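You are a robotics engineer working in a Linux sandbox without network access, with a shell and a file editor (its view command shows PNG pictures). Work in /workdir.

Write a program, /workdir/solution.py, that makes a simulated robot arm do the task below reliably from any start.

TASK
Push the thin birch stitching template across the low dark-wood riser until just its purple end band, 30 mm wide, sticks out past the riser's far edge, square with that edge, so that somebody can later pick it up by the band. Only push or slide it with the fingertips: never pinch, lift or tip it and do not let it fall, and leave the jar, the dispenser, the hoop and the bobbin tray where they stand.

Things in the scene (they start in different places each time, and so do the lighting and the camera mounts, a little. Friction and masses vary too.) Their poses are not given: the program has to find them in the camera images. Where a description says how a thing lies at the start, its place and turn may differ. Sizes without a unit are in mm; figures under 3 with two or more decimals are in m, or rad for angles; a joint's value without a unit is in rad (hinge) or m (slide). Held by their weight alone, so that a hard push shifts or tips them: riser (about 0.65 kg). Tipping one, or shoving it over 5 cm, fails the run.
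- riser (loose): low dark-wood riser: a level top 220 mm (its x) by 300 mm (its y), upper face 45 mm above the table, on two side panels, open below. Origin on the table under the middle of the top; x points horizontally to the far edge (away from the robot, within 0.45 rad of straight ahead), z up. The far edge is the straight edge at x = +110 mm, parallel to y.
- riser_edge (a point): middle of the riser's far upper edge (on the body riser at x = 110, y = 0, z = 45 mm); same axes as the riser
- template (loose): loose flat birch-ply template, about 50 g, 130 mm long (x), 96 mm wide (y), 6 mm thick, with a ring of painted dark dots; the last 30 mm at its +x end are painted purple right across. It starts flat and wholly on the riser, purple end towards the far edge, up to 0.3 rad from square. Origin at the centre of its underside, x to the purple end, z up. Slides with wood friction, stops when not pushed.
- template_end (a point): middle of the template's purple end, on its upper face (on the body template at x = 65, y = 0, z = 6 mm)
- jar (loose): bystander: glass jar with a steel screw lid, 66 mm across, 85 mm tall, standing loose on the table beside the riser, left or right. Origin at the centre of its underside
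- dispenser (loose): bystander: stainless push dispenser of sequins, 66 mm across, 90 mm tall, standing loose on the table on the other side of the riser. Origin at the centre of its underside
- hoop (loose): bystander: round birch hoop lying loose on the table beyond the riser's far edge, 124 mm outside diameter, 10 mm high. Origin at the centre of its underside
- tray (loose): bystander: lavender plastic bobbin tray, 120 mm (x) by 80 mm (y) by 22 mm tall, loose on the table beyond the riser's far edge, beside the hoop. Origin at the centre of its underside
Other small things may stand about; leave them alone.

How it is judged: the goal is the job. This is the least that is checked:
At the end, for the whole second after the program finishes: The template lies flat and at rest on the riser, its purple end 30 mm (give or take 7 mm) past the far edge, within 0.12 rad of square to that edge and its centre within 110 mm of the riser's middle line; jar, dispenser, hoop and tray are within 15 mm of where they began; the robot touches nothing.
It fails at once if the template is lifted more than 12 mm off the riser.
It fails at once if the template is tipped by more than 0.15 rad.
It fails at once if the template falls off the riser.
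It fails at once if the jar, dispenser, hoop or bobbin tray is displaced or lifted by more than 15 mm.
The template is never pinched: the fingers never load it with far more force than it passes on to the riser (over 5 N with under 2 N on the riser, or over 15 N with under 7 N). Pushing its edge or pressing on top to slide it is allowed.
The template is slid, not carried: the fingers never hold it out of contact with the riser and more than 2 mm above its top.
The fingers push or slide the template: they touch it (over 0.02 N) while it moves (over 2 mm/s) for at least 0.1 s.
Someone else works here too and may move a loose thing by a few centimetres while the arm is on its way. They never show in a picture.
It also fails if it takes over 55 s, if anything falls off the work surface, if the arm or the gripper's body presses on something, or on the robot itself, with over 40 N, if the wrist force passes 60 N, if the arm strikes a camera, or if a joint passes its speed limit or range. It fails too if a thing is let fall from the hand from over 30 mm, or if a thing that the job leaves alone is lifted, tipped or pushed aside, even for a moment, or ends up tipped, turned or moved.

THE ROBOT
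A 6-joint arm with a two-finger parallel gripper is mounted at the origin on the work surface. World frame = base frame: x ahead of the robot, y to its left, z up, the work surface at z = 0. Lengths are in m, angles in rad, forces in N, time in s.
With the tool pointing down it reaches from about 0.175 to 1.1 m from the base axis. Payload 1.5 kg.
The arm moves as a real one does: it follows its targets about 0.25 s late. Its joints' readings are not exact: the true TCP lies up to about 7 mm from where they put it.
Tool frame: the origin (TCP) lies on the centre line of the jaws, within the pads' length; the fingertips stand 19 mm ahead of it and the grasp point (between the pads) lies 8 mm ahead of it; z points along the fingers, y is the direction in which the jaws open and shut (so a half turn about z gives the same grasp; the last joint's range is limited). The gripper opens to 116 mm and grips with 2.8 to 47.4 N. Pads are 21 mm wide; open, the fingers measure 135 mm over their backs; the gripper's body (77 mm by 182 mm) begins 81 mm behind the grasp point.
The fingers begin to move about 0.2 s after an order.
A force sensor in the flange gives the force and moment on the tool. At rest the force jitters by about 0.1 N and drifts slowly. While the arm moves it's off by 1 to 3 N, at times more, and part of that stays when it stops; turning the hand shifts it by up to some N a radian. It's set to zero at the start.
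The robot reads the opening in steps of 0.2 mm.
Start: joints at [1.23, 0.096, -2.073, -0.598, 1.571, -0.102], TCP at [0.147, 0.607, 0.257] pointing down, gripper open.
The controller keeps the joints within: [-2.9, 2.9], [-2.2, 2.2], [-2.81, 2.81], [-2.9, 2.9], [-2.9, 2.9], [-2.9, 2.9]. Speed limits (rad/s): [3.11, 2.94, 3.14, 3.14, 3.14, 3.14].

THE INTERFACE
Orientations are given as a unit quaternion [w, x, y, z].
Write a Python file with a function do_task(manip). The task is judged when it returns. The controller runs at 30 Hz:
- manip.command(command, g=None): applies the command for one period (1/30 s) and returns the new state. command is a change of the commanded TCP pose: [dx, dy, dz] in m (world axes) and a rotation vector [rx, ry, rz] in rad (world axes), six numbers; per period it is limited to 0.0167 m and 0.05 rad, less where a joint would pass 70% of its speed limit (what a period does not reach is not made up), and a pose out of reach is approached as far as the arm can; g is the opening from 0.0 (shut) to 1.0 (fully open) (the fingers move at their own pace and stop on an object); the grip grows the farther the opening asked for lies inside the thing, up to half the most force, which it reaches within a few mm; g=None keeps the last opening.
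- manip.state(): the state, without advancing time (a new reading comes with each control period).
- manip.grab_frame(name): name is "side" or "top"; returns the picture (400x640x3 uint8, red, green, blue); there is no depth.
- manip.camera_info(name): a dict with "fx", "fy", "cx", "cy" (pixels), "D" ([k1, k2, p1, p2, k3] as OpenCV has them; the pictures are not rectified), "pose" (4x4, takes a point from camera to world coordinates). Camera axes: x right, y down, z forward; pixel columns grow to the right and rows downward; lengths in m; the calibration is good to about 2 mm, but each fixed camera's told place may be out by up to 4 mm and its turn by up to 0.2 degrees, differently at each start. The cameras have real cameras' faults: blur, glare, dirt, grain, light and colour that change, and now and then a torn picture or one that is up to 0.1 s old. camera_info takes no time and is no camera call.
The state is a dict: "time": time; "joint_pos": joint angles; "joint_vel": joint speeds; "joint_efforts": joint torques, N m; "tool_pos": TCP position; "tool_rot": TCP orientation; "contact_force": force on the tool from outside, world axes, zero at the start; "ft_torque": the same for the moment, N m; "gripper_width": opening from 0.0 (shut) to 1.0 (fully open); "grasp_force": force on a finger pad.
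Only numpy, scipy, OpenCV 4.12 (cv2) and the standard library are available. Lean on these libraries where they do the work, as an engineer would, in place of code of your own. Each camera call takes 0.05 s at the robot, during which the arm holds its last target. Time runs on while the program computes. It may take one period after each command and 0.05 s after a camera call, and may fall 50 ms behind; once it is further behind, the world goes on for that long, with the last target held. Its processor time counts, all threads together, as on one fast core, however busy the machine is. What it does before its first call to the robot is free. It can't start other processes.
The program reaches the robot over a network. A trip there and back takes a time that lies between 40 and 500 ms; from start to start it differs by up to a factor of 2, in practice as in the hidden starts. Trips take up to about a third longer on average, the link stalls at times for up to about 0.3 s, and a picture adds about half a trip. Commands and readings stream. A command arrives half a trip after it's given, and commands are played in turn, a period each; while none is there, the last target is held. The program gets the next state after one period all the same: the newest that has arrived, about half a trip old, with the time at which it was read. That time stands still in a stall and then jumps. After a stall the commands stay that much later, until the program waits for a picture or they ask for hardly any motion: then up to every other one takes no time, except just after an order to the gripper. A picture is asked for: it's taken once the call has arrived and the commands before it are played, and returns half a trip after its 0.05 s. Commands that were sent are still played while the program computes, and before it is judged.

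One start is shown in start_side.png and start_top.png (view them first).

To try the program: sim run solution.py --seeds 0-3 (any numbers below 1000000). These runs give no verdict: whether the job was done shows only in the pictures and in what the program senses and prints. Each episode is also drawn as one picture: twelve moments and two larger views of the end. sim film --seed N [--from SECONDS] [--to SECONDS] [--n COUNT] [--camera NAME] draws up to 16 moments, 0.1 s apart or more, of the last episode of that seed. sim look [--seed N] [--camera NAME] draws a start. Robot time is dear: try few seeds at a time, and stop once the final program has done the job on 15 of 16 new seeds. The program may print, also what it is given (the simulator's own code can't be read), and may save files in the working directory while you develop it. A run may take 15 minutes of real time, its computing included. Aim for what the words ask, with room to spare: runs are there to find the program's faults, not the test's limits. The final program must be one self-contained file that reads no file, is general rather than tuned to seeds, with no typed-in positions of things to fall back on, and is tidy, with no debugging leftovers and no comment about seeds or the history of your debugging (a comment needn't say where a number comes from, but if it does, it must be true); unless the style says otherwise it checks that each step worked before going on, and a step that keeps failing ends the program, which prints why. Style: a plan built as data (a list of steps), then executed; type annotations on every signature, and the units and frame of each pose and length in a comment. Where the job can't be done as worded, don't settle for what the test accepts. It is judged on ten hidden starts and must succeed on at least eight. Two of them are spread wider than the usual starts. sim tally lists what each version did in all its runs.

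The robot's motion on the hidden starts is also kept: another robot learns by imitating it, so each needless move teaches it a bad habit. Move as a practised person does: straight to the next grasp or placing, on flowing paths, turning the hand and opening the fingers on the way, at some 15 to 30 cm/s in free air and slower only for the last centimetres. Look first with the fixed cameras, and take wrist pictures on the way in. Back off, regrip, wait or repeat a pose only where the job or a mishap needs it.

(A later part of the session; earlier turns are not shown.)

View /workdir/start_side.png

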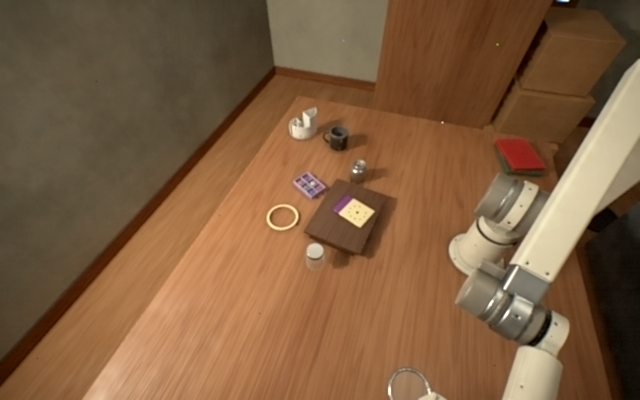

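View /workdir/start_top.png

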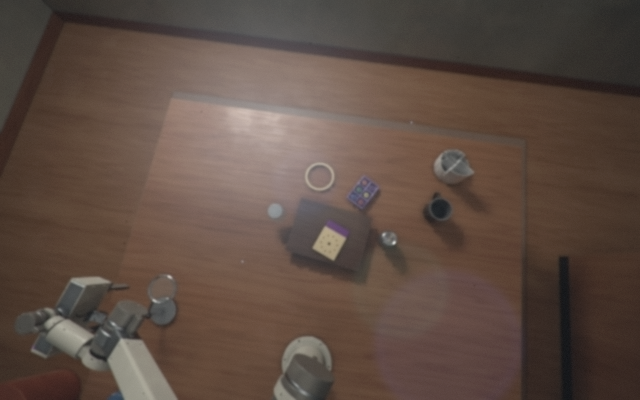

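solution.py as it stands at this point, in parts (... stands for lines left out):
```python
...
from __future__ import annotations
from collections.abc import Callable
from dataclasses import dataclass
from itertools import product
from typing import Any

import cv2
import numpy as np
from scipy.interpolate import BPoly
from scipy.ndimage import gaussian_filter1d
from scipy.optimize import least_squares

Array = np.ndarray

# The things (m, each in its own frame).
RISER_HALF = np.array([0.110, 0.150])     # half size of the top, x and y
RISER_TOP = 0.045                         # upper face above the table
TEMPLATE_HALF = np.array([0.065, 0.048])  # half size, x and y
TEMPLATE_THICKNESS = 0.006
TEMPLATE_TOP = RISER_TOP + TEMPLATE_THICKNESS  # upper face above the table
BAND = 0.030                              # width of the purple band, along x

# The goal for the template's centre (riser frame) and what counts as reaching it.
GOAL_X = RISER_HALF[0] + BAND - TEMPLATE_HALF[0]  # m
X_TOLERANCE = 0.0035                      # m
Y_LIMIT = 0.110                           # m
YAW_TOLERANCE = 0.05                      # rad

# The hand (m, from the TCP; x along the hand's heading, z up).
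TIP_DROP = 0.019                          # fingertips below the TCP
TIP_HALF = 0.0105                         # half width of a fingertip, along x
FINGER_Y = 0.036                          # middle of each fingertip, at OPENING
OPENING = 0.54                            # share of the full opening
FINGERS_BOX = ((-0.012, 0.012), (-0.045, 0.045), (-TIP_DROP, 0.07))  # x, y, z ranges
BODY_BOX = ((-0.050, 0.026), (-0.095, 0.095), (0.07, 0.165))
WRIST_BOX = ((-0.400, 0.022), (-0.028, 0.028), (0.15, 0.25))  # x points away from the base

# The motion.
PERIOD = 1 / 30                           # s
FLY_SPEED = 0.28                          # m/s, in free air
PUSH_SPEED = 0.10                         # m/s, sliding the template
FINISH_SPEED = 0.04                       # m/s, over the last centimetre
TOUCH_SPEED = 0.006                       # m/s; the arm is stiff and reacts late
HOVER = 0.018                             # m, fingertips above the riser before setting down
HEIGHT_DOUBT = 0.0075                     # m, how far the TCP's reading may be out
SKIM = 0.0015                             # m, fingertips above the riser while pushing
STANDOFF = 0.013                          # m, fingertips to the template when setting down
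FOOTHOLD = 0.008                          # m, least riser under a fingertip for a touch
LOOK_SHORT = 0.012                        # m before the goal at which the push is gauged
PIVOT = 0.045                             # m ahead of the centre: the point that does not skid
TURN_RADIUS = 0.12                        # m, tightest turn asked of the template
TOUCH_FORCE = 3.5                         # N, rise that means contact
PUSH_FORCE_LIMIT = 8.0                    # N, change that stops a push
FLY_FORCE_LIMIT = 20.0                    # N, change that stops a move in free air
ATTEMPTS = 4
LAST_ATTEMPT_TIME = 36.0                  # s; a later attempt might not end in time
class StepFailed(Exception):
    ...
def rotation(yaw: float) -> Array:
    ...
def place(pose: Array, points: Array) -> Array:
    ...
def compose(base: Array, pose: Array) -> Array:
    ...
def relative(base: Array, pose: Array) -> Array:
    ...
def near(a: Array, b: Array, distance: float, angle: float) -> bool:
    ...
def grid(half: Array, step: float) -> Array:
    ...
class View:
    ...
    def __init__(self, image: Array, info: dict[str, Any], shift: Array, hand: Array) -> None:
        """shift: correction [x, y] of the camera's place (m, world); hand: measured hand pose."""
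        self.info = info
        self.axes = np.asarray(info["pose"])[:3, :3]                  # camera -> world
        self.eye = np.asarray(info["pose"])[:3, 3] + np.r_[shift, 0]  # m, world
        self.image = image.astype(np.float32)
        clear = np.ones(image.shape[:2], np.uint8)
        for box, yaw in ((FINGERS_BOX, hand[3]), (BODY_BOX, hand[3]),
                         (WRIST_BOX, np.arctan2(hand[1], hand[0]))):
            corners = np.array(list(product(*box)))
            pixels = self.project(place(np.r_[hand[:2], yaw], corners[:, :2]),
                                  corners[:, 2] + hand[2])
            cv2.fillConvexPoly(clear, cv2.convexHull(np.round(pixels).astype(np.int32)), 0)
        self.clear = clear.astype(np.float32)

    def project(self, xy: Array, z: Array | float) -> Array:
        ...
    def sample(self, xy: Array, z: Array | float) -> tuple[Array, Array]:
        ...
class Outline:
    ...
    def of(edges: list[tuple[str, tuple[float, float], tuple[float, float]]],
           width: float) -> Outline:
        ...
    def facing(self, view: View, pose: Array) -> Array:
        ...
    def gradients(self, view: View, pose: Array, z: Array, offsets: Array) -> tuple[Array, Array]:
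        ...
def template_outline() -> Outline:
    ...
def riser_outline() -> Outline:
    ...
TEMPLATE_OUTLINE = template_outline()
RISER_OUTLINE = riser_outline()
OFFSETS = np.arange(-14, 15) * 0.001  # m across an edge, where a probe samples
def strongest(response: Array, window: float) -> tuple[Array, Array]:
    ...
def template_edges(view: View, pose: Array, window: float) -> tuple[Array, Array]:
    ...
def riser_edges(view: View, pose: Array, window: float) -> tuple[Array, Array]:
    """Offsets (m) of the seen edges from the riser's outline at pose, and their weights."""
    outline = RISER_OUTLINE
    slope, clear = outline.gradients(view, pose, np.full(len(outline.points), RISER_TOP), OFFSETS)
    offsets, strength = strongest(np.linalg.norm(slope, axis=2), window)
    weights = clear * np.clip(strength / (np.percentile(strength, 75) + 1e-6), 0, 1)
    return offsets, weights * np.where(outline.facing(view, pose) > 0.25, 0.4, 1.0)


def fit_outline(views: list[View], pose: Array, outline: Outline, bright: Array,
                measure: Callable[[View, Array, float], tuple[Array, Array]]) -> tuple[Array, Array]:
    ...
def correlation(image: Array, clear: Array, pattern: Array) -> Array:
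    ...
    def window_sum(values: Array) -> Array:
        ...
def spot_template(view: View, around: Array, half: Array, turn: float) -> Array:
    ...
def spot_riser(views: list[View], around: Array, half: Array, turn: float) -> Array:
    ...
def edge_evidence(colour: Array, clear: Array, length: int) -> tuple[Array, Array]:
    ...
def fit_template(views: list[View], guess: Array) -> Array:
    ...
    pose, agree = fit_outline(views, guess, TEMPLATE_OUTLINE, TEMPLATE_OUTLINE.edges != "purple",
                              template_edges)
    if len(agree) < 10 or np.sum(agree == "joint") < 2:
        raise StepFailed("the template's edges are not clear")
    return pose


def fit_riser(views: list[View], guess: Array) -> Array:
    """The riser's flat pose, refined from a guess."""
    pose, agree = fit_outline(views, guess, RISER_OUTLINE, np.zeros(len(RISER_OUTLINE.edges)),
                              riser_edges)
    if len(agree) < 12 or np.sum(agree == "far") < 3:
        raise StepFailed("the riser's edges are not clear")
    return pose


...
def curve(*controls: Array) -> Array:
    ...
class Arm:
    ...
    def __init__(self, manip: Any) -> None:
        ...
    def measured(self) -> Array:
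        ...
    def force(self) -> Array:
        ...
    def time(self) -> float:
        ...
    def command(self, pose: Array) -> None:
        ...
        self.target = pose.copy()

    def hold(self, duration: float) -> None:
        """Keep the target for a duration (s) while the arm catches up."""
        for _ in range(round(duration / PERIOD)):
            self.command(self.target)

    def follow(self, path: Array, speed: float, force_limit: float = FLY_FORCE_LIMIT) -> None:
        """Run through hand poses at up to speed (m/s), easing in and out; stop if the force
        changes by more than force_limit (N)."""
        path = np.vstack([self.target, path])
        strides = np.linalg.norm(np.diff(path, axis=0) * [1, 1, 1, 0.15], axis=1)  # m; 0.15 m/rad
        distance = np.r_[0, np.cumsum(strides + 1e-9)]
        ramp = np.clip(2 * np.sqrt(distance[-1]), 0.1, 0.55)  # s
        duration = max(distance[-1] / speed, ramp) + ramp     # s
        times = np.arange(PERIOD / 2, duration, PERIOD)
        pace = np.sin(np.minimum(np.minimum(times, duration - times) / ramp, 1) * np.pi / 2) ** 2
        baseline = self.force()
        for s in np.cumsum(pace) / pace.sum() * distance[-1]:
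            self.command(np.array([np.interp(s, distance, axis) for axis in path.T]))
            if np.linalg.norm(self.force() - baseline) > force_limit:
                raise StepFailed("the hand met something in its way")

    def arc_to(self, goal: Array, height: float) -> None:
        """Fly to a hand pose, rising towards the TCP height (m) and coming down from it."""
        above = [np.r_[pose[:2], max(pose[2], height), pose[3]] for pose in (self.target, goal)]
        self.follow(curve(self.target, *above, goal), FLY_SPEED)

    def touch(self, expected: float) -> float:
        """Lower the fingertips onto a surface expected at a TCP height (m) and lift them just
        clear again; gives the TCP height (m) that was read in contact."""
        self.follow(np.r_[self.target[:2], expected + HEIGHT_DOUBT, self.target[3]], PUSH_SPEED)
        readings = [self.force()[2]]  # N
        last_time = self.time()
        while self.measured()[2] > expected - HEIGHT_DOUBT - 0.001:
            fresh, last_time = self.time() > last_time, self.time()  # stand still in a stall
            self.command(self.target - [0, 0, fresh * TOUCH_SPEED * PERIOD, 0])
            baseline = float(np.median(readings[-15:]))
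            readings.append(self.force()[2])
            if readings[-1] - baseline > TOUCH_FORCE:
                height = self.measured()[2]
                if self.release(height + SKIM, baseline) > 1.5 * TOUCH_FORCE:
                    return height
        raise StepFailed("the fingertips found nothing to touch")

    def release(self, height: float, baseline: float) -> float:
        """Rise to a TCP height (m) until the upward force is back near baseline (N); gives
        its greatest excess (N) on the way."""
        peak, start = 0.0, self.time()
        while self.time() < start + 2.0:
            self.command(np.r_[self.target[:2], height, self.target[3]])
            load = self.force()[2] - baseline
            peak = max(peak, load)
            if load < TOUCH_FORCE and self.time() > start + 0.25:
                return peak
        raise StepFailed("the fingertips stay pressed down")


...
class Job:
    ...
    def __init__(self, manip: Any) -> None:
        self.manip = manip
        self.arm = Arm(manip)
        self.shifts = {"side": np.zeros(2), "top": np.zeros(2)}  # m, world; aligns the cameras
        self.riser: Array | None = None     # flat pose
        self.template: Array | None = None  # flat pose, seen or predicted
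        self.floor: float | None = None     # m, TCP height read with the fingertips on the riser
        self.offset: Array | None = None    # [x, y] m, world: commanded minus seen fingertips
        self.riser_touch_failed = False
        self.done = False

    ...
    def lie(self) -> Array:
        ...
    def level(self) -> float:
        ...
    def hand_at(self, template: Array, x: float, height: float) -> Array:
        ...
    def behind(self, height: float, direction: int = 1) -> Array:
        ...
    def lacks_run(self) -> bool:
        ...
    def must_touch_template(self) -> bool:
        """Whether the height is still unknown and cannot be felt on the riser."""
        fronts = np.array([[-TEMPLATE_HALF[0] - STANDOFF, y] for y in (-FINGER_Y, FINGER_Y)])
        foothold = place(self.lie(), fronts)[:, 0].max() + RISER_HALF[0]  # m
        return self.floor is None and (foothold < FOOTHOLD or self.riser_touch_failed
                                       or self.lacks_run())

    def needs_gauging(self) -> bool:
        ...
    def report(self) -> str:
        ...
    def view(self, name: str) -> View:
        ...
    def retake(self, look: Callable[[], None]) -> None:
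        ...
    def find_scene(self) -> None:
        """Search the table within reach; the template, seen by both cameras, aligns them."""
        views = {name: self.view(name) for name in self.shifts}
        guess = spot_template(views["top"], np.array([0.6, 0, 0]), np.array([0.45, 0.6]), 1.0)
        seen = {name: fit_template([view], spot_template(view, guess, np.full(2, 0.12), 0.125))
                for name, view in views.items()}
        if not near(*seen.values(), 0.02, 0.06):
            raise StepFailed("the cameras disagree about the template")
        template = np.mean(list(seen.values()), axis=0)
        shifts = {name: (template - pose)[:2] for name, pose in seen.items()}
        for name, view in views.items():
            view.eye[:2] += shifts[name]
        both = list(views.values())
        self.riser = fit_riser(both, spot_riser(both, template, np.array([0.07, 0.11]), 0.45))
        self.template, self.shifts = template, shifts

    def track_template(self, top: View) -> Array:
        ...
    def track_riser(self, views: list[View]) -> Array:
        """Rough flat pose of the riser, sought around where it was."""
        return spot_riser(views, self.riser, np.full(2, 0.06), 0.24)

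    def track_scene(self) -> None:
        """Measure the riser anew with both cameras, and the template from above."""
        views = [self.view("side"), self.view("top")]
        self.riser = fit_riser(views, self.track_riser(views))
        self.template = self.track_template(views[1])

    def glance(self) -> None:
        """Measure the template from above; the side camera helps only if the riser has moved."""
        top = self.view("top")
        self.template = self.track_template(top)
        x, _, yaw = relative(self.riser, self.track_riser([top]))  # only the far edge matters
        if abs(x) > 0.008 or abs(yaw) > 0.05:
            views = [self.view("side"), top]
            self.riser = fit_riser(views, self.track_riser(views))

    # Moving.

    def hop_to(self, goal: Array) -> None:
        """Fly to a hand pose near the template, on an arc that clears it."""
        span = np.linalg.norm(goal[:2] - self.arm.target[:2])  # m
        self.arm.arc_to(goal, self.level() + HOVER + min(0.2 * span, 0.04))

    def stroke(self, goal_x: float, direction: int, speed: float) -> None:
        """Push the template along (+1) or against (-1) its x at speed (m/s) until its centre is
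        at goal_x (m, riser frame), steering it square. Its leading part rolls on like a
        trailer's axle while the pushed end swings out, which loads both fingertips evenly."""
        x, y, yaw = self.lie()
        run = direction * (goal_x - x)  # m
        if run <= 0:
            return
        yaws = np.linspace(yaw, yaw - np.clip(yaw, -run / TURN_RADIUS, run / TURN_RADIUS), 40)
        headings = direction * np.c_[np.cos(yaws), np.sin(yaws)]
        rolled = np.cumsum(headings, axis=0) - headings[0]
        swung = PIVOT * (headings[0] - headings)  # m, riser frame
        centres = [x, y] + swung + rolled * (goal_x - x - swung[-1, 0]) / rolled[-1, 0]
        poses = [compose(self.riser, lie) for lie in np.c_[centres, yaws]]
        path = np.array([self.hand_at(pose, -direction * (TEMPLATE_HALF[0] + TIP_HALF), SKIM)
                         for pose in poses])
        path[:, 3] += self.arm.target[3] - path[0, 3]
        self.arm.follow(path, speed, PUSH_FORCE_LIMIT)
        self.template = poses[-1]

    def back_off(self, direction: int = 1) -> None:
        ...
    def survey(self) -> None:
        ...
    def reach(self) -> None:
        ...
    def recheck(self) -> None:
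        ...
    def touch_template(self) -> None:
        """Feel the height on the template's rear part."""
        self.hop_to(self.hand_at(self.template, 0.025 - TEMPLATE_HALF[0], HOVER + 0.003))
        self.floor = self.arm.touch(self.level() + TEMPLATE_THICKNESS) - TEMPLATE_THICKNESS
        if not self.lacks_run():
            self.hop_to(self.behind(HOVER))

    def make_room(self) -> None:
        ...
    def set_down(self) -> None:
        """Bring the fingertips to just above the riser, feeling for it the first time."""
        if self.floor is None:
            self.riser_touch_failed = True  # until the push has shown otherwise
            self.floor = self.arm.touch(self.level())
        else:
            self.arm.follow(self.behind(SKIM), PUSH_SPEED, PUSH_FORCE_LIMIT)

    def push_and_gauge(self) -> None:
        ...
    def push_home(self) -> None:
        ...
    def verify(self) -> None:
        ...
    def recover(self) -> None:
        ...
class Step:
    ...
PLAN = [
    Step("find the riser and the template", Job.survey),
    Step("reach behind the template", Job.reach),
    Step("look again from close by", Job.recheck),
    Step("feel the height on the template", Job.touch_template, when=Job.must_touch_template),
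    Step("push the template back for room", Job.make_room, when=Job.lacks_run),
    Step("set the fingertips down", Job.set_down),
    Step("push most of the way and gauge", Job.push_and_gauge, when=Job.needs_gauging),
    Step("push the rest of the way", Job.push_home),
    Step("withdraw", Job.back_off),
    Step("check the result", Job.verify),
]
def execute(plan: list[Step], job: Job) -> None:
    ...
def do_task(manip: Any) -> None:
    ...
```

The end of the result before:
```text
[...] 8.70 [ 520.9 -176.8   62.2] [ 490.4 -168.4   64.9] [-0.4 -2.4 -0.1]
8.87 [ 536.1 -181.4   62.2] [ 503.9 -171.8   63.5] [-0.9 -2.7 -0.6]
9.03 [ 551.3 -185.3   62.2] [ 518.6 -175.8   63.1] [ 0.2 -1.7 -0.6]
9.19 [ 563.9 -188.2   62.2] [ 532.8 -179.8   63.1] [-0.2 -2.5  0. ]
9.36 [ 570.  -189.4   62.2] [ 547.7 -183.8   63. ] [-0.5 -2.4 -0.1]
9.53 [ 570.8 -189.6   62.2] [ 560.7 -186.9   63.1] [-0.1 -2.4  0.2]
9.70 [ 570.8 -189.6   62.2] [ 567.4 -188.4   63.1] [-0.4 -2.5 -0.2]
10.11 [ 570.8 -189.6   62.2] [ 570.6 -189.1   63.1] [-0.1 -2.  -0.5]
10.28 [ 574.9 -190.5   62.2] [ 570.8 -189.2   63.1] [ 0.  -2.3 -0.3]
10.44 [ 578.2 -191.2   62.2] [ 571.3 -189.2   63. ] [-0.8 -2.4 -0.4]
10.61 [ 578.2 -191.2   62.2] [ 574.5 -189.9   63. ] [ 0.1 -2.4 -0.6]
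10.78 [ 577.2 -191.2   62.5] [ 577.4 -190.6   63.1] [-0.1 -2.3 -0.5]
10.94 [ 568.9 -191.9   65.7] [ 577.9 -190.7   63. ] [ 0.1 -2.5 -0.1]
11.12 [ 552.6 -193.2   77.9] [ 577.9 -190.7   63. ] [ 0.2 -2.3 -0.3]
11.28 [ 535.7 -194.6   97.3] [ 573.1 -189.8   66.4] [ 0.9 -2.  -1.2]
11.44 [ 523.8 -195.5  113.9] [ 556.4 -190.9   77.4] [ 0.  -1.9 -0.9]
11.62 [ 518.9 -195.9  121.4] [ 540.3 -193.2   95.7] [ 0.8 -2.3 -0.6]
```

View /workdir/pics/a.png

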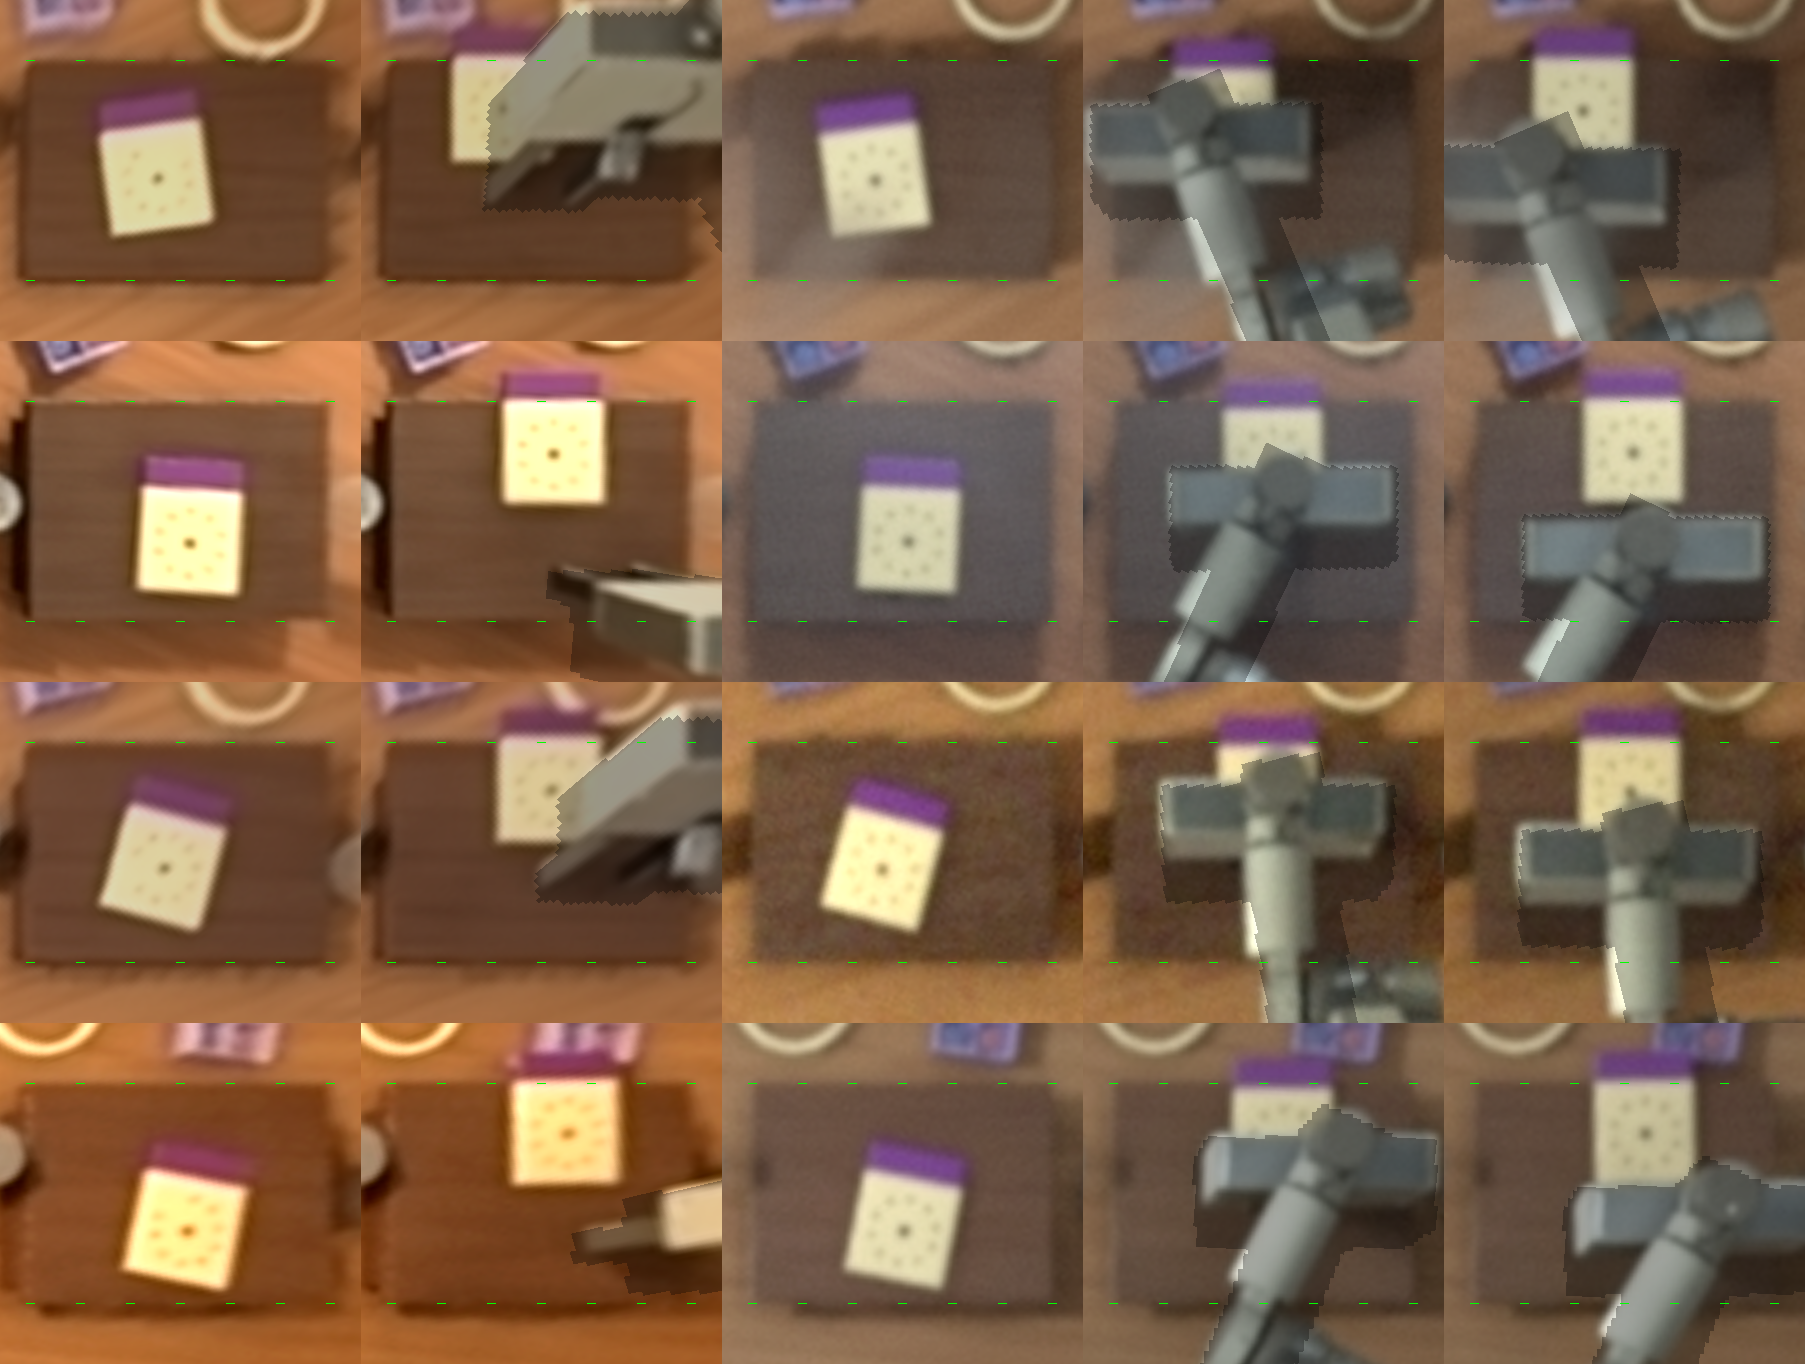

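```bash
cd /workdir; cat > zb.py <<'E'
import pickle,numpy as np,sys
np.set_printoptions(precision=1,suppress=True,linewidth=220)
for k in sys.argv[1:]:
    d=pickle.load(open(f'/workdir/data/r{k}.pkl','rb')); S=[s for _,s in d['log']]
    F=np.array([s['contact_force'][2] for s in S]); P=np.array([s['tool_pos'] for s in S])*1e3; i=F.argmax()
    r=np.linalg.norm(P[i:i+65,:2]-P[i,:2],axis=1)
    print(k,'peak %.0f'%F[i],'floor %.1f'%P[i,2],'\n r',r[6::3],'\n z',(P[i:i+65,2]-P[i,2])[6::3],'\n F',F[i:i+65][6::3])
    if '-v' in k or k=='362902':
        for s in S[i+8:i+34:2]: print(s['joint_vel']*100)
E
python3 zb.py 354996 339075 348588 362902
```

```text
354996 peak 16 floor 60.4 
 r [ 0.   0.   0.5  1.2  0.9  0.9  1.4  0.8  5.7 14.6 23.5 32.5 41.6 50.5 58.3 64.1 67.7 69.5 71.2 71.4] 
 z [0.  0.1 0.1 0.5 1.5 2.  1.6 1.8 3.3 3.7 3.2 2.6 2.4 2.3 2.4 2.4 2.4 2.4 2.4 2.4] 
 F [15.   2.2  1.1 -0.1  0.   0.   0.1 -0.4 -0.5 -0.1 -0.4  0.8  0.3 -0.3  0.1 -0.4 -0.1  0.  -0.2 -0.4]
339075 peak 27 floor 61.3 
 r [ 0.5  1.5  1.7  1.5  1.6  1.9  1.7  4.2 12.9 22.3 31.8 41.4 51.3 60.9 69.9 77.2 82.2 84.9 87.8 87.9] 
 z [0.2 0.1 0.8 1.6 1.9 1.6 1.6 2.6 3.1 2.8 2.5 2.3 2.3 2.3 2.3 2.4 2.4 2.3 2.3 2.3] 
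 F [ 1.9  0.1  0.6  0.2  0.3  0.2  0.3 -0.2 -0.1 -0.1 -0.3  0.3 -0.4  0.3 -0.6 -0.5  0.3  0.4  0.2  0.4]
348588 peak 17 floor 60.6 
 r [ 0.1  0.   0.5  1.3  1.1  1.   1.3  1.7  7.7 14.5 21.7 29.6 38.  46.7 55.4 63.9 71.7 77.9 81.9 84. ] 
 z [0.  0.1 0.1 0.3 1.3 1.8 1.6 2.6 4.7 4.7 3.6 3.2 3.2 3.2 3.2 3.2 3.2 3.2 3.  2.7] 
 F [16.1  3.3  2.   0.3  0.1  0.  -0.1 -0.3 -0.3  0.2 -0.4  0.6 -0.5 -0.2 -0.6 -0.6 -0.1  0.1  0.2  0.4]
362902 peak 17 floor 60.7 
 r [ 0.   0.2  1.   1.3  1.1  1.3  0.3  5.9 12.7 20.1 27.7 37.3 46.5 55.1 64.5 74.5 83.1 90.1 94.6 97.7] 
 z [0.  0.2 0.1 0.7 1.5 1.5 2.3 4.6 4.8 3.8 3.  2.5 2.4 2.4 2.3 2.3 2.3 2.4 2.4 2.3] 
 F [11.   1.9  0.3 -0.2 -0.5 -0.6 -0.4 -0.3 -0.3 -0.6 -0.5 -0.2 -0.6 -0.4 -0.5 -0.5 -0.2  0.2 -0.2 -0. ]
[-0.  -0.6 -0.   1.5 -0.   0.1]
[-0.  -1.5  0.   4.8 -0.1 -0.1]
[ 0.  -2.4 -0.1  6.8 -0.1 -0.1]
[ 0.1 -2.6 -0.   2.7  0.  -0. ]
[ 0.1 -2.4  0.   1.  -0.1 -0. ]
[-0.  -1.5 -0.   1.4  0.   0.1]
[ 0.  -0.3 -0.   1.7  0.1 -0. ]
[-0.   0.1  1.8  2.7 -0.   1. ]
[ 0.   0.1  6.8  3.1 -0.   1.6]
[-0.   2.1 11.   3.7 -0.1  0.1]
[-0.2  7.3 14.1  5.2  1.1 -0.2]
[ 1.7 11.1 16.4  6.8 -0.2 -9.1]
[  2.9  12.7  17.9   7.7   0.  -12.9]
```

```bash
cd /workdir; python3 - <<'E'
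s=open('solution.py').read()
def rep(a,b):
    global s
    assert s.count(a)==1,a
    s=s.replace(a,b)
rep("SKIM = 0.0015 ","SKIM = 0.0009 ")
rep("""TOUCH_SPEED =""","""PUSH_EASE = 1.2                           # s to reach PUSH_SPEED; a brisk start lifts the tips
TOUCH_SPEED =""")
rep("""        clear = np.ones(image.shape[:2], np.uint8)
        for box, yaw in ((FINGERS_BOX, hand[3]), (BODY_BOX, hand[3]),
                         (WRIST_BOX, np.arctan2(hand[1], hand[0]))):
            corners = np.array(list(product(*box)))
            pixels = self.project(place(np.r_[hand[:2], yaw], corners[:, :2]),
                                  corners[:, 2] + hand[2])
            cv2.fillConvexPoly(clear, cv2.convexHull(np.round(pixels).astype(np.int32)), 0)
        self.clear = clear.astype(np.float32)
""","""        self.clear = np.ones(image.shape[:2], np.float32)
        self.hide(FINGERS_BOX, hand)
        self.hide(BODY_BOX, hand)
        self.hide(WRIST_BOX, np.r_[hand[:3], np.arctan2(hand[1], hand[0])])

    def hide(self, box: Box, pose: Array) -> None:
        \"\"\"Mark as hidden what lies behind a box at pose [x, y, z, yaw] (m, rad, world).\"\"\"
        corners = np.array(list(product(*box)))
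        pixels = self.project(place(pose[[0, 1, 3]], corners[:, :2]), corners[:, 2] + pose[2])
        cv2.fillConvexPoly(self.clear, cv2.convexHull(np.round(pixels).astype(np.int32)), 0)
""")
rep("Array = np.ndarray\n","Array = np.ndarray\nBox = tuple[tuple[float, float], ...]  # x, y and z ranges, m\n")
rep("(-TIP_DROP, 0.07))  # x, y, z ranges","(-TIP_DROP, 0.07))")
rep("""BAND = 0.030 ""","""TEMPLATE_BOX = ((-0.068, 0.068), (-0.051, 0.051), (0, TEMPLATE_THICKNESS))  # with room for blur
BAND = 0.030 """)
rep("""def fit_riser(views: list[View], guess: Array) -> Array:
    \"\"\"The riser's flat pose, refined from a guess.\"\"\"
""","""def hide_template(views: list[View], template: Array) -> list[View]:
    \"\"\"Mask the template at a flat pose, so that its edges are not taken for the riser's.\"\"\"
    for view in views:
        view.hide(TEMPLATE_BOX, np.insert(template, 2, RISER_TOP))
    return views


def fit_riser(views: list[View], guess: Array) -> Array:
    \"\"\"The riser's flat pose, refined from a guess.\"\"\"
""")
rep("both = list(views.values())","both = hide_template(list(views.values()), template)")
rep("""        return spot_riser(views, self.riser, np.full(2, 0.06), 0.24)""","""        return spot_riser(hide_template(views, self.template), self.riser, np.full(2, 0.06), 0.24)""")
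rep("""        self.riser = fit_riser(views, self.track_riser(views))
        self.template = self.track_template(views[1])
""","""        self.template = self.track_template(views[1])
        self.riser = fit_riser(views, self.track_riser(views))
""")
rep("""    weights = clear * np.clip(strength / (np.percentile(strength, 75) + 1e-6), 0, 1)
""","""    weights = np.clip(strength * clear / (np.percentile(strength * clear, 80) + 1e-6), 0, 1)
""")
rep("""    def follow(self, path: Array, speed: float, force_limit: float = FLY_FORCE_LIMIT) -> None:
        \"\"\"Run through hand poses at up to speed (m/s), easing in and out; stop if the force
        changes by more than force_limit (N).\"\"\"""","""    def follow(self, path: Array, speed: float, force_limit: float = FLY_FORCE_LIMIT,
               ease: float = 0.0) -> None:
        \"\"\"Run through hand poses at up to speed (m/s), easing in (for at least ease, s) and out;
        stop if the force changes by more than force_limit (N).\"\"\"""")
rep("""        ramp = np.clip(2 * np.sqrt(distance[-1]), 0.1, 0.55)  # s
        duration = max(distance[-1] / speed, ramp) + ramp     # s
        times = np.arange(PERIOD / 2, duration, PERIOD)
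        pace = np.sin(np.minimum(np.minimum(times, duration - times) / ramp, 1) * np.pi / 2) ** 2
""","""        ease_out = np.clip(2 * np.sqrt(distance[-1]), 0.1, 0.55)  # s
        ease_in = max(ease, ease_out)                             # s
        ramps = (ease_in + ease_out) / 2                          # s
        duration = max(distance[-1] / speed, ramps) + ramps       # s
        times = np.arange(PERIOD / 2, duration, PERIOD)
        phase = np.minimum(times / ease_in, (duration - times) / ease_out).clip(0, 1)
        pace = np.sin(phase * np.pi / 2) ** 2
""")
rep("""    def touch(self, expected: float) -> float:""","""    def touch(self, expected: float) -> tuple[float, Array]:""")
rep("""clear again; gives the TCP height (m) that was read in contact.\"\"\"""","""clear again. Gives the TCP height (m) that was read in contact and how far the fingertips
        crept sideways under the load ([x, y], m, world).\"\"\"""")
rep("""                height = self.measured()[2]
                if self.release(height + SKIM, baseline) > 1.5 * TOUCH_FORCE:
                    return height
""","""                contact = self.measured()
                peak, pressed = self.release(contact[2] + SKIM, baseline)
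                if peak > 1.5 * TOUCH_FORCE:  # otherwise it was the sensor's noise
                    return contact[2], (pressed - contact)[:2]
""")
rep("""baseline: float) -> float:""","""baseline: float) -> tuple[float, Array]:""")
rep("""its greatest excess (N) on the way.\"\"\"
        peak, start = 0.0, self.time()""","""its greatest excess (N) on the way and the measured hand pose at that moment.\"\"\"
        peak, pressed, start = 0.0, self.measured(), self.time()""")
rep("""            peak = max(peak, load)
""","""            if load > peak:
                peak, pressed = load, self.measured()
""")
rep("""                return peak
""","""                return peak, pressed
""")
rep("""        self.floor = self.arm.touch(self.level() + TEMPLATE_THICKNESS) - TEMPLATE_THICKNESS
""","""        height, _ = self.arm.touch(self.level() + TEMPLATE_THICKNESS)
        self.floor = height - TEMPLATE_THICKNESS
""")
rep("""            self.riser_touch_failed = True  # until the push has shown otherwise
            self.floor = self.arm.touch(self.level())
""","""            self.riser_touch_tried = True
            self.floor, creep = self.arm.touch(self.level())
            self.riser[:2] += creep  # the fingertips grip better than the table does
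            self.template[:2] += creep
""")
s=s.replace("riser_touch_failed","riser_touch_tried")
rep("""    def stroke(self, goal_x: float, direction: int, speed: float) -> None:
        \"\"\"Push the template along (+1) or against (-1) its x at speed (m/s) until its centre is
        at goal_x (m, riser frame), steering it square. Its leading part rolls on like a
        trailer's axle while the pushed end swings out, which loads both fingertips evenly.\"\"\"""","""    def stroke(self, goal_x: float, direction: int, speed: float) -> None:
        \"\"\"Push the template along (+1) or against (-1) its x at speed (m/s) until its centre is
        at goal_x (m, riser frame), steering it square. Its leading part rolls on like a
        trailer's axle while the pushed end swings out, which loads both fingertips evenly.\"\"\"""")
rep("""        self.arm.follow(path, speed, PUSH_FORCE_LIMIT)
""","""        touching = np.linalg.norm(path[0, :2] - self.arm.target[:2]) < STANDOFF / 2
        self.arm.follow(path, speed, PUSH_FORCE_LIMIT, 0.0 if touching else PUSH_EASE)
""")
open('solution.py','w').write(s)
E
cat solution.py wrap.txt > dev.py; sim run dev.py --seeds 2-7 | tee o.txt | grep -v drawn; python3 zb.py $(awk '$1=="id"{print $2}' o.txt) | grep -v '^\['
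```

```text
seed 2: ran (14.16 s, 0.2 s of it while the program computed)
  peaks (forces smoothed over 0.04 s; joint_speed as a share of its limit): {'wrist_N': 17.14, 'joint_speed': 0.22}
  printed:
     0.62 find the riser [  -2.4   16.5 -267.9] riser [ 577.  -133.1 -367.4] floor None off None dz 192.7 pics 2
     4.57 look again fro [  -2.1   16.7 -267.9] riser [ 577.  -133.1 -367.4] floor None off None dz 25.5 pics 3
     8.13 set the finger [  -2.1   16.7 -267.9] riser [ 578.  -133.4 -367.4] floor 60.6 off None dz 0.1 pics 3
    10.58 push most of t [69.8 -5.7 14.5] riser [ 578.  -133.4 -367.4] floor 60.6 off [-6.8  2.7] dz 1.7 pics 4
    11.08 push the rest  [75. -5.  0.] riser [ 578.  -133.4 -367.4] floor 60.6 off [-6.8  2.7] dz 1.7 pics 4
    12.78 check the resu [75.5 -5.3 -5.4] riser [ 577.2 -133.7 -370.2] floor 60.6 off [-6.8  2.7] dz 61.0 pics 6
    Done: the purple end is 30.5 mm past the far edge, -0.005 rad from square, -5 mm off the middle line.
    id 348588
seed 3: ran (19.94 s, 0.6 s of it while the program computed)
  peaks (forces smoothed over 0.04 s; joint_speed as a share of its limit): {'wrist_N': 17.26, 'joint_speed': 0.24}
  printed:
     0.59 find the riser [ -21.4   -3.2 -206.9] riser [ 581.8 -168.6   73.6] floor None off None dz 192.7 pics 2
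     4.66 look again fro [ -21.5   -3.1 -197. ] riser [ 581.8 -168.6   73.6] floor None off None dz 25.7 pics 3
     8.10 set the finger [ -21.5   -3.1 -197. ] riser [ 582.7 -168.9   73.6] floor 60.7 off None dz 0.1 pics 3
    10.61 push most of t [ 67.7 -17.5 -20.8] riser [ 582.7 -168.9   73.6] floor 60.7 off [-4.7 -4.3] dz 1.7 pics 4
    11.21 push the rest  [ 75.  -18.5   0. ] riser [ 582.7 -168.9   73.6] floor 60.7 off [-4.7 -4.3] dz 1.7 pics 4
    13.97 check the resu [ 75.2 -18.9  18.7] riser [ 582.7 -168.9   73.6] floor 60.7 off [-4.7 -4.3] dz 61.7 pics 10
    Attempt 1: 'check the result' failed: the riser's edges are not clear
    15.48 find the riser [ 75.4 -18.9  21.6] riser [ 582.7 -168.9   73.6] floor 60.7 off [-4.7 -4.3] dz 61.7 pics 16
    Attempt 2: 'find the riser and the template' failed: the riser's edges are not clear
    16.99 find the riser [ 75.3 -18.9  19.1] riser [ 582.7 -168.9   73.6] floor 60.7 off [-4.7 -4.3] dz 61.7 pics 22
    Attempt 3: 'find the riser and the template' failed: the riser's edges are not clear
    18.58 find the riser [ 75.5 -18.9  20.4] riser [ 582.7 -168.9   73.6] floor 60.7 off [-4.7 -4.3] dz 61.7 pics 28
    Attempt 4: 'find the riser and the template' failed: the riser's edges are not clear
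    Giving up, the job is not done: 'find the riser and the template' failed: the riser's edges are not clear
    id 362902
seed 4: ran (14.31 s, 0.23 s of it while the program computed)
  peaks (forces smoothed over 0.04 s; joint_speed as a share of its limit): {'wrist_N': 21.71, 'joint_speed': 0.21}
  printed:
     0.72 find the riser [  -2.2   -8.4 -192.6] riser [ 577.8   38.1 -381.6] floor None off None dz 192.7 pics 2
     4.52 look again fro [  -2.2   -8.4 -198.6] riser [ 577.8   38.1 -381.6] floor None off None dz 21.4 pics 3
     7.95 set the finger [  -2.2   -8.4 -198.6] riser [ 579.    38.1 -381.6] floor 60.7 off None dz 0.2 pics 3
    10.35 push most of t [ 61.9 -21.6  10.4] riser [ 579.    38.1 -381.6] floor 60.7 off [ 1.1 -1.3] dz 1.7 pics 4
    11.12 push the rest  [ 75.  -21.1   0. ] riser [ 579.    38.1 -381.6] floor 60.7 off [ 1.1 -1.3] dz 1.7 pics 4
    12.92 check the resu [ 77.1 -20.8   7.8] riser [ 577.5   38.6 -386.7] floor 60.7 off [ 1.1 -1.3] dz 61.1 pics 6
    Done: the purple end is 32.1 mm past the far edge, +0.008 rad from square, -21 mm off the middle line.
    id 341213
seed 5: ran (13.71 s, 0.13 s of it while the program computed)
  peaks (forces smoothed over 0.04 s; joint_speed as a share of its limit): {'wrist_N': 15.1, 'joint_speed': 0.24}
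  printed:
     0.59 find the riser [ -22.4   -7.9 -270.9] riser [ 549.8   -8.4 -198. ] floor None off None dz 192.7 pics 2
     4.24 look again fro [ -22.4   -8.  -278.8] riser [ 549.8   -8.4 -198. ] floor None off None dz 25.6 pics 3
     7.47 set the finger [ -22.4   -8.  -278.8] riser [ 550.8   -8.5 -198. ] floor 60.8 off None dz 0.0 pics 3
    10.07 push most of t [ 65.5 -32.   12. ] riser [ 550.8   -8.5 -198. ] floor 60.8 off [-2.5  0.6] dz 1.7 pics 4
    10.71 push the rest  [ 75.  -31.5   0. ] riser [ 550.8   -8.5 -198. ] floor 60.8 off [-2.5  0.6] dz 1.7 pics 4
    12.34 check the resu [ 76.4 -32.2   7.7] riser [ 549.5   -9.1 -198.7] floor 60.8 off [-2.5  0.6] dz 60.8 pics 6
    Done: the purple end is 31.4 mm past the far edge, +0.008 rad from square, -32 mm off the middle line.
    id 349806
seed 6: ran (15.33 s, 0.21 s of it while the program computed)
  peaks (forces smoothed over 0.04 s; joint_speed as a share of its limit): {'wrist_N': 21.29, 'joint_speed': 0.23}
  printed:
     0.84 find the riser [  9.    8.6 -95.5] riser [ 568.8  -72.8 -119.2] floor None off None dz 192.7 pics 2
     5.18 look again fro [  10.     9.8 -103.7] riser [ 567.9  -73.8 -116.4] floor None off None dz 19.5 pics 4
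     8.85 set the finger [  10.     9.8 -103.7] riser [ 569.3  -74.1 -116.4] floor 60.7 off None dz 0.1 pics 4
    11.29 push most of t [65.7  3.7 21.2] riser [ 569.3  -74.1 -116.4] floor 60.7 off [-2.7  0.3] dz 1.7 pics 5
    11.96 push the rest  [75.   4.8  0. ] riser [ 569.3  -74.1 -116.4] floor 60.7 off [-2.7  0.3] dz 1.7 pics 5
    13.92 check the resu [ 76.    1.8 -21.2] riser [ 568.6  -73.6 -111.1] floor 60.7 off [-2.7  0.3] dz 61.4 pics 7
    Done: the purple end is 31.0 mm past the far edge, -0.021 rad from square, +2 mm off the middle line.
    id 377564
seed 7: ran (14.78 s, 0.28 s of it while the program computed)
  peaks (forces smoothed over 0.04 s; joint_speed as a share of its limit): {'wrist_N': 22.49, 'joint_speed': 0.23}
  printed:
     0.83 find the riser [-13.5  26.3 193.4] riser [ 552.1   20.5 -249.3] floor None off None dz 192.7 pics 2
     4.71 look again fro [-13.9  25.3 195.5] riser [ 552.8   21.2 -248.9] floor None off None dz 19.8 pics 4
     8.11 set the finger [-13.9  25.3 195.5] riser [ 554.    21.2 -248.9] floor 60.8 off None dz 0.0 pics 4
    10.67 push most of t [65.  42.8 13.2] riser [ 554.    21.2 -248.9] floor 60.8 off [-2.  -0.3] dz 1.7 pics 5
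    11.33 push the rest  [75.  43.4  0. ] riser [ 554.    21.2 -248.9] floor 60.8 off [-2.  -0.3] dz 1.7 pics 5
    13.38 check the resu [77.7 45.8  5.5] riser [ 551.2   21.2 -255.3] floor 60.8 off [-2.  -0.3] dz 61.2 pics 7
    Done: the purple end is 32.7 mm past the far edge, +0.006 rad from square, +46 mm off the middle line.
    id 338673
6 run
348588 peak 17 floor 60.6 
 r [ 0.   0.   0.1  0.1  0.8  1.4  1.2  1.1  1.1  1.2  1.4  1.6  5.7  9.9 14.4 19.7 26.2 33.7 41.7 50.1] 
 z [0.  0.  0.1 0.1 0.1 0.3 1.1 1.5 1.6 1.5 1.4 2.5 4.1 3.8 2.8 2.1 1.9 1.8 1.8 1.8] 
 F [16.3 11.   5.4  3.9  1.8  0.1 -0.  -0.2 -0.1 -0.1 -0.3 -0.4  0.2  0.3 -0.5  0.1  0.5 -0.5 -0.5  0.1]
362902 peak 17 floor 60.7 
 r [ 0.   0.   0.   0.3  1.1  1.4  1.2  1.1  1.3  0.8  1.8  6.2 10.1 14.3 20.1 27.9 36.  44.7 53.  63.1] 
 z [0.  0.1 0.1 0.1 0.1 0.5 1.2 1.4 1.3 1.5 2.8 4.3 3.7 2.7 2.1 1.8 1.8 1.7 1.7 1.7] 
 F [16.3  9.3  4.3  3.3  0.3 -0.5 -0.3 -0.5 -0.9 -0.9 -0.8 -0.2 -0.5 -0.3 -0.3 -0.2  0.1  0.5  0.  -0.2]
341213 peak 21 floor 60.7 
 r [ 0.1  0.   0.3  1.1  1.7  1.4  1.3  1.4  1.6  2.2  2.9  5.6 11.4 17.4 24.  31.6 40.6 49.3 57.4 65.6] 
 z [0.  0.1 0.1 0.1 0.4 1.2 1.6 1.6 1.4 1.2 1.2 2.2 2.5 2.1 1.7 1.6 1.6 1.6 1.6 1.6] 
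 F [20.7  6.1  4.   0.9 -0.2 -0.4 -0.1 -0.1  0.  -0.2 -0.2 -0.  -0.1  0.9  0.8  0.2  0.2  0.2  0.1  0.3]
349806 peak 15 floor 60.7 
 r [ 0.   0.   0.2  0.9  1.4  1.2  1.2  1.3  1.5  1.5  6.3 11.  15.8 21.6 27.9 36.4 44.8 53.6 62.6 71.6] 
 z [0.  0.1 0.1 0.1 0.4 1.  1.2 1.1 1.  1.9 3.6 3.4 2.6 2.  1.9 1.8 1.8 1.8 1.8 1.8] 
 F [14.4  5.4  3.   1.5 -0.3 -0.2 -0.1  0.  -0.5 -0.6  0.2 -0.   0.2  0.2 -0.   0.1  0.6  0.   0.6  0.8]
377564 peak 22 floor 60.6 
 r [ 0.   0.4  1.   1.9  2.8  2.9  2.8  2.8  2.9  3.   3.2  2.3  1.7  7.  11.5 16.7 22.8 29.8 37.2 44.8] 
 z [0.1 0.1 0.1 0.2 0.3 0.8 1.1 1.3 1.3 1.2 1.  1.4 2.8 3.1 2.4 1.9 1.8 1.7 1.7 1.8] 
 F [ 9.   5.   4.5  0.8  0.4 -0.2 -0.1  0.  -0.3 -0.1  0.1 -0.8  0.5  0.2  0.2  0.6  0.7  0.1 -0.1 -0. ]
338673 peak 23 floor 60.7 
 r [ 0.   0.3  0.9  1.9  1.9  1.8  1.7  1.9  2.1  2.2  1.3  7.1 12.8 18.9 25.9 33.8 42.3 51.3 60.5 69.6] 
 z [0.1 0.1 0.1 0.2 0.7 1.2 1.4 1.3 1.1 1.  2.1 2.7 2.4 2.  1.8 1.7 1.7 1.7 1.8 1.8] 
 F [10.3  3.8  3.3  0.2  0.   0.2 -0.1 -0.1 -0.1 -0.1  0.1 -0.7 -0.5 -0.3  0.3  0.   0.2 -0.3 -0.4  0.1]
```

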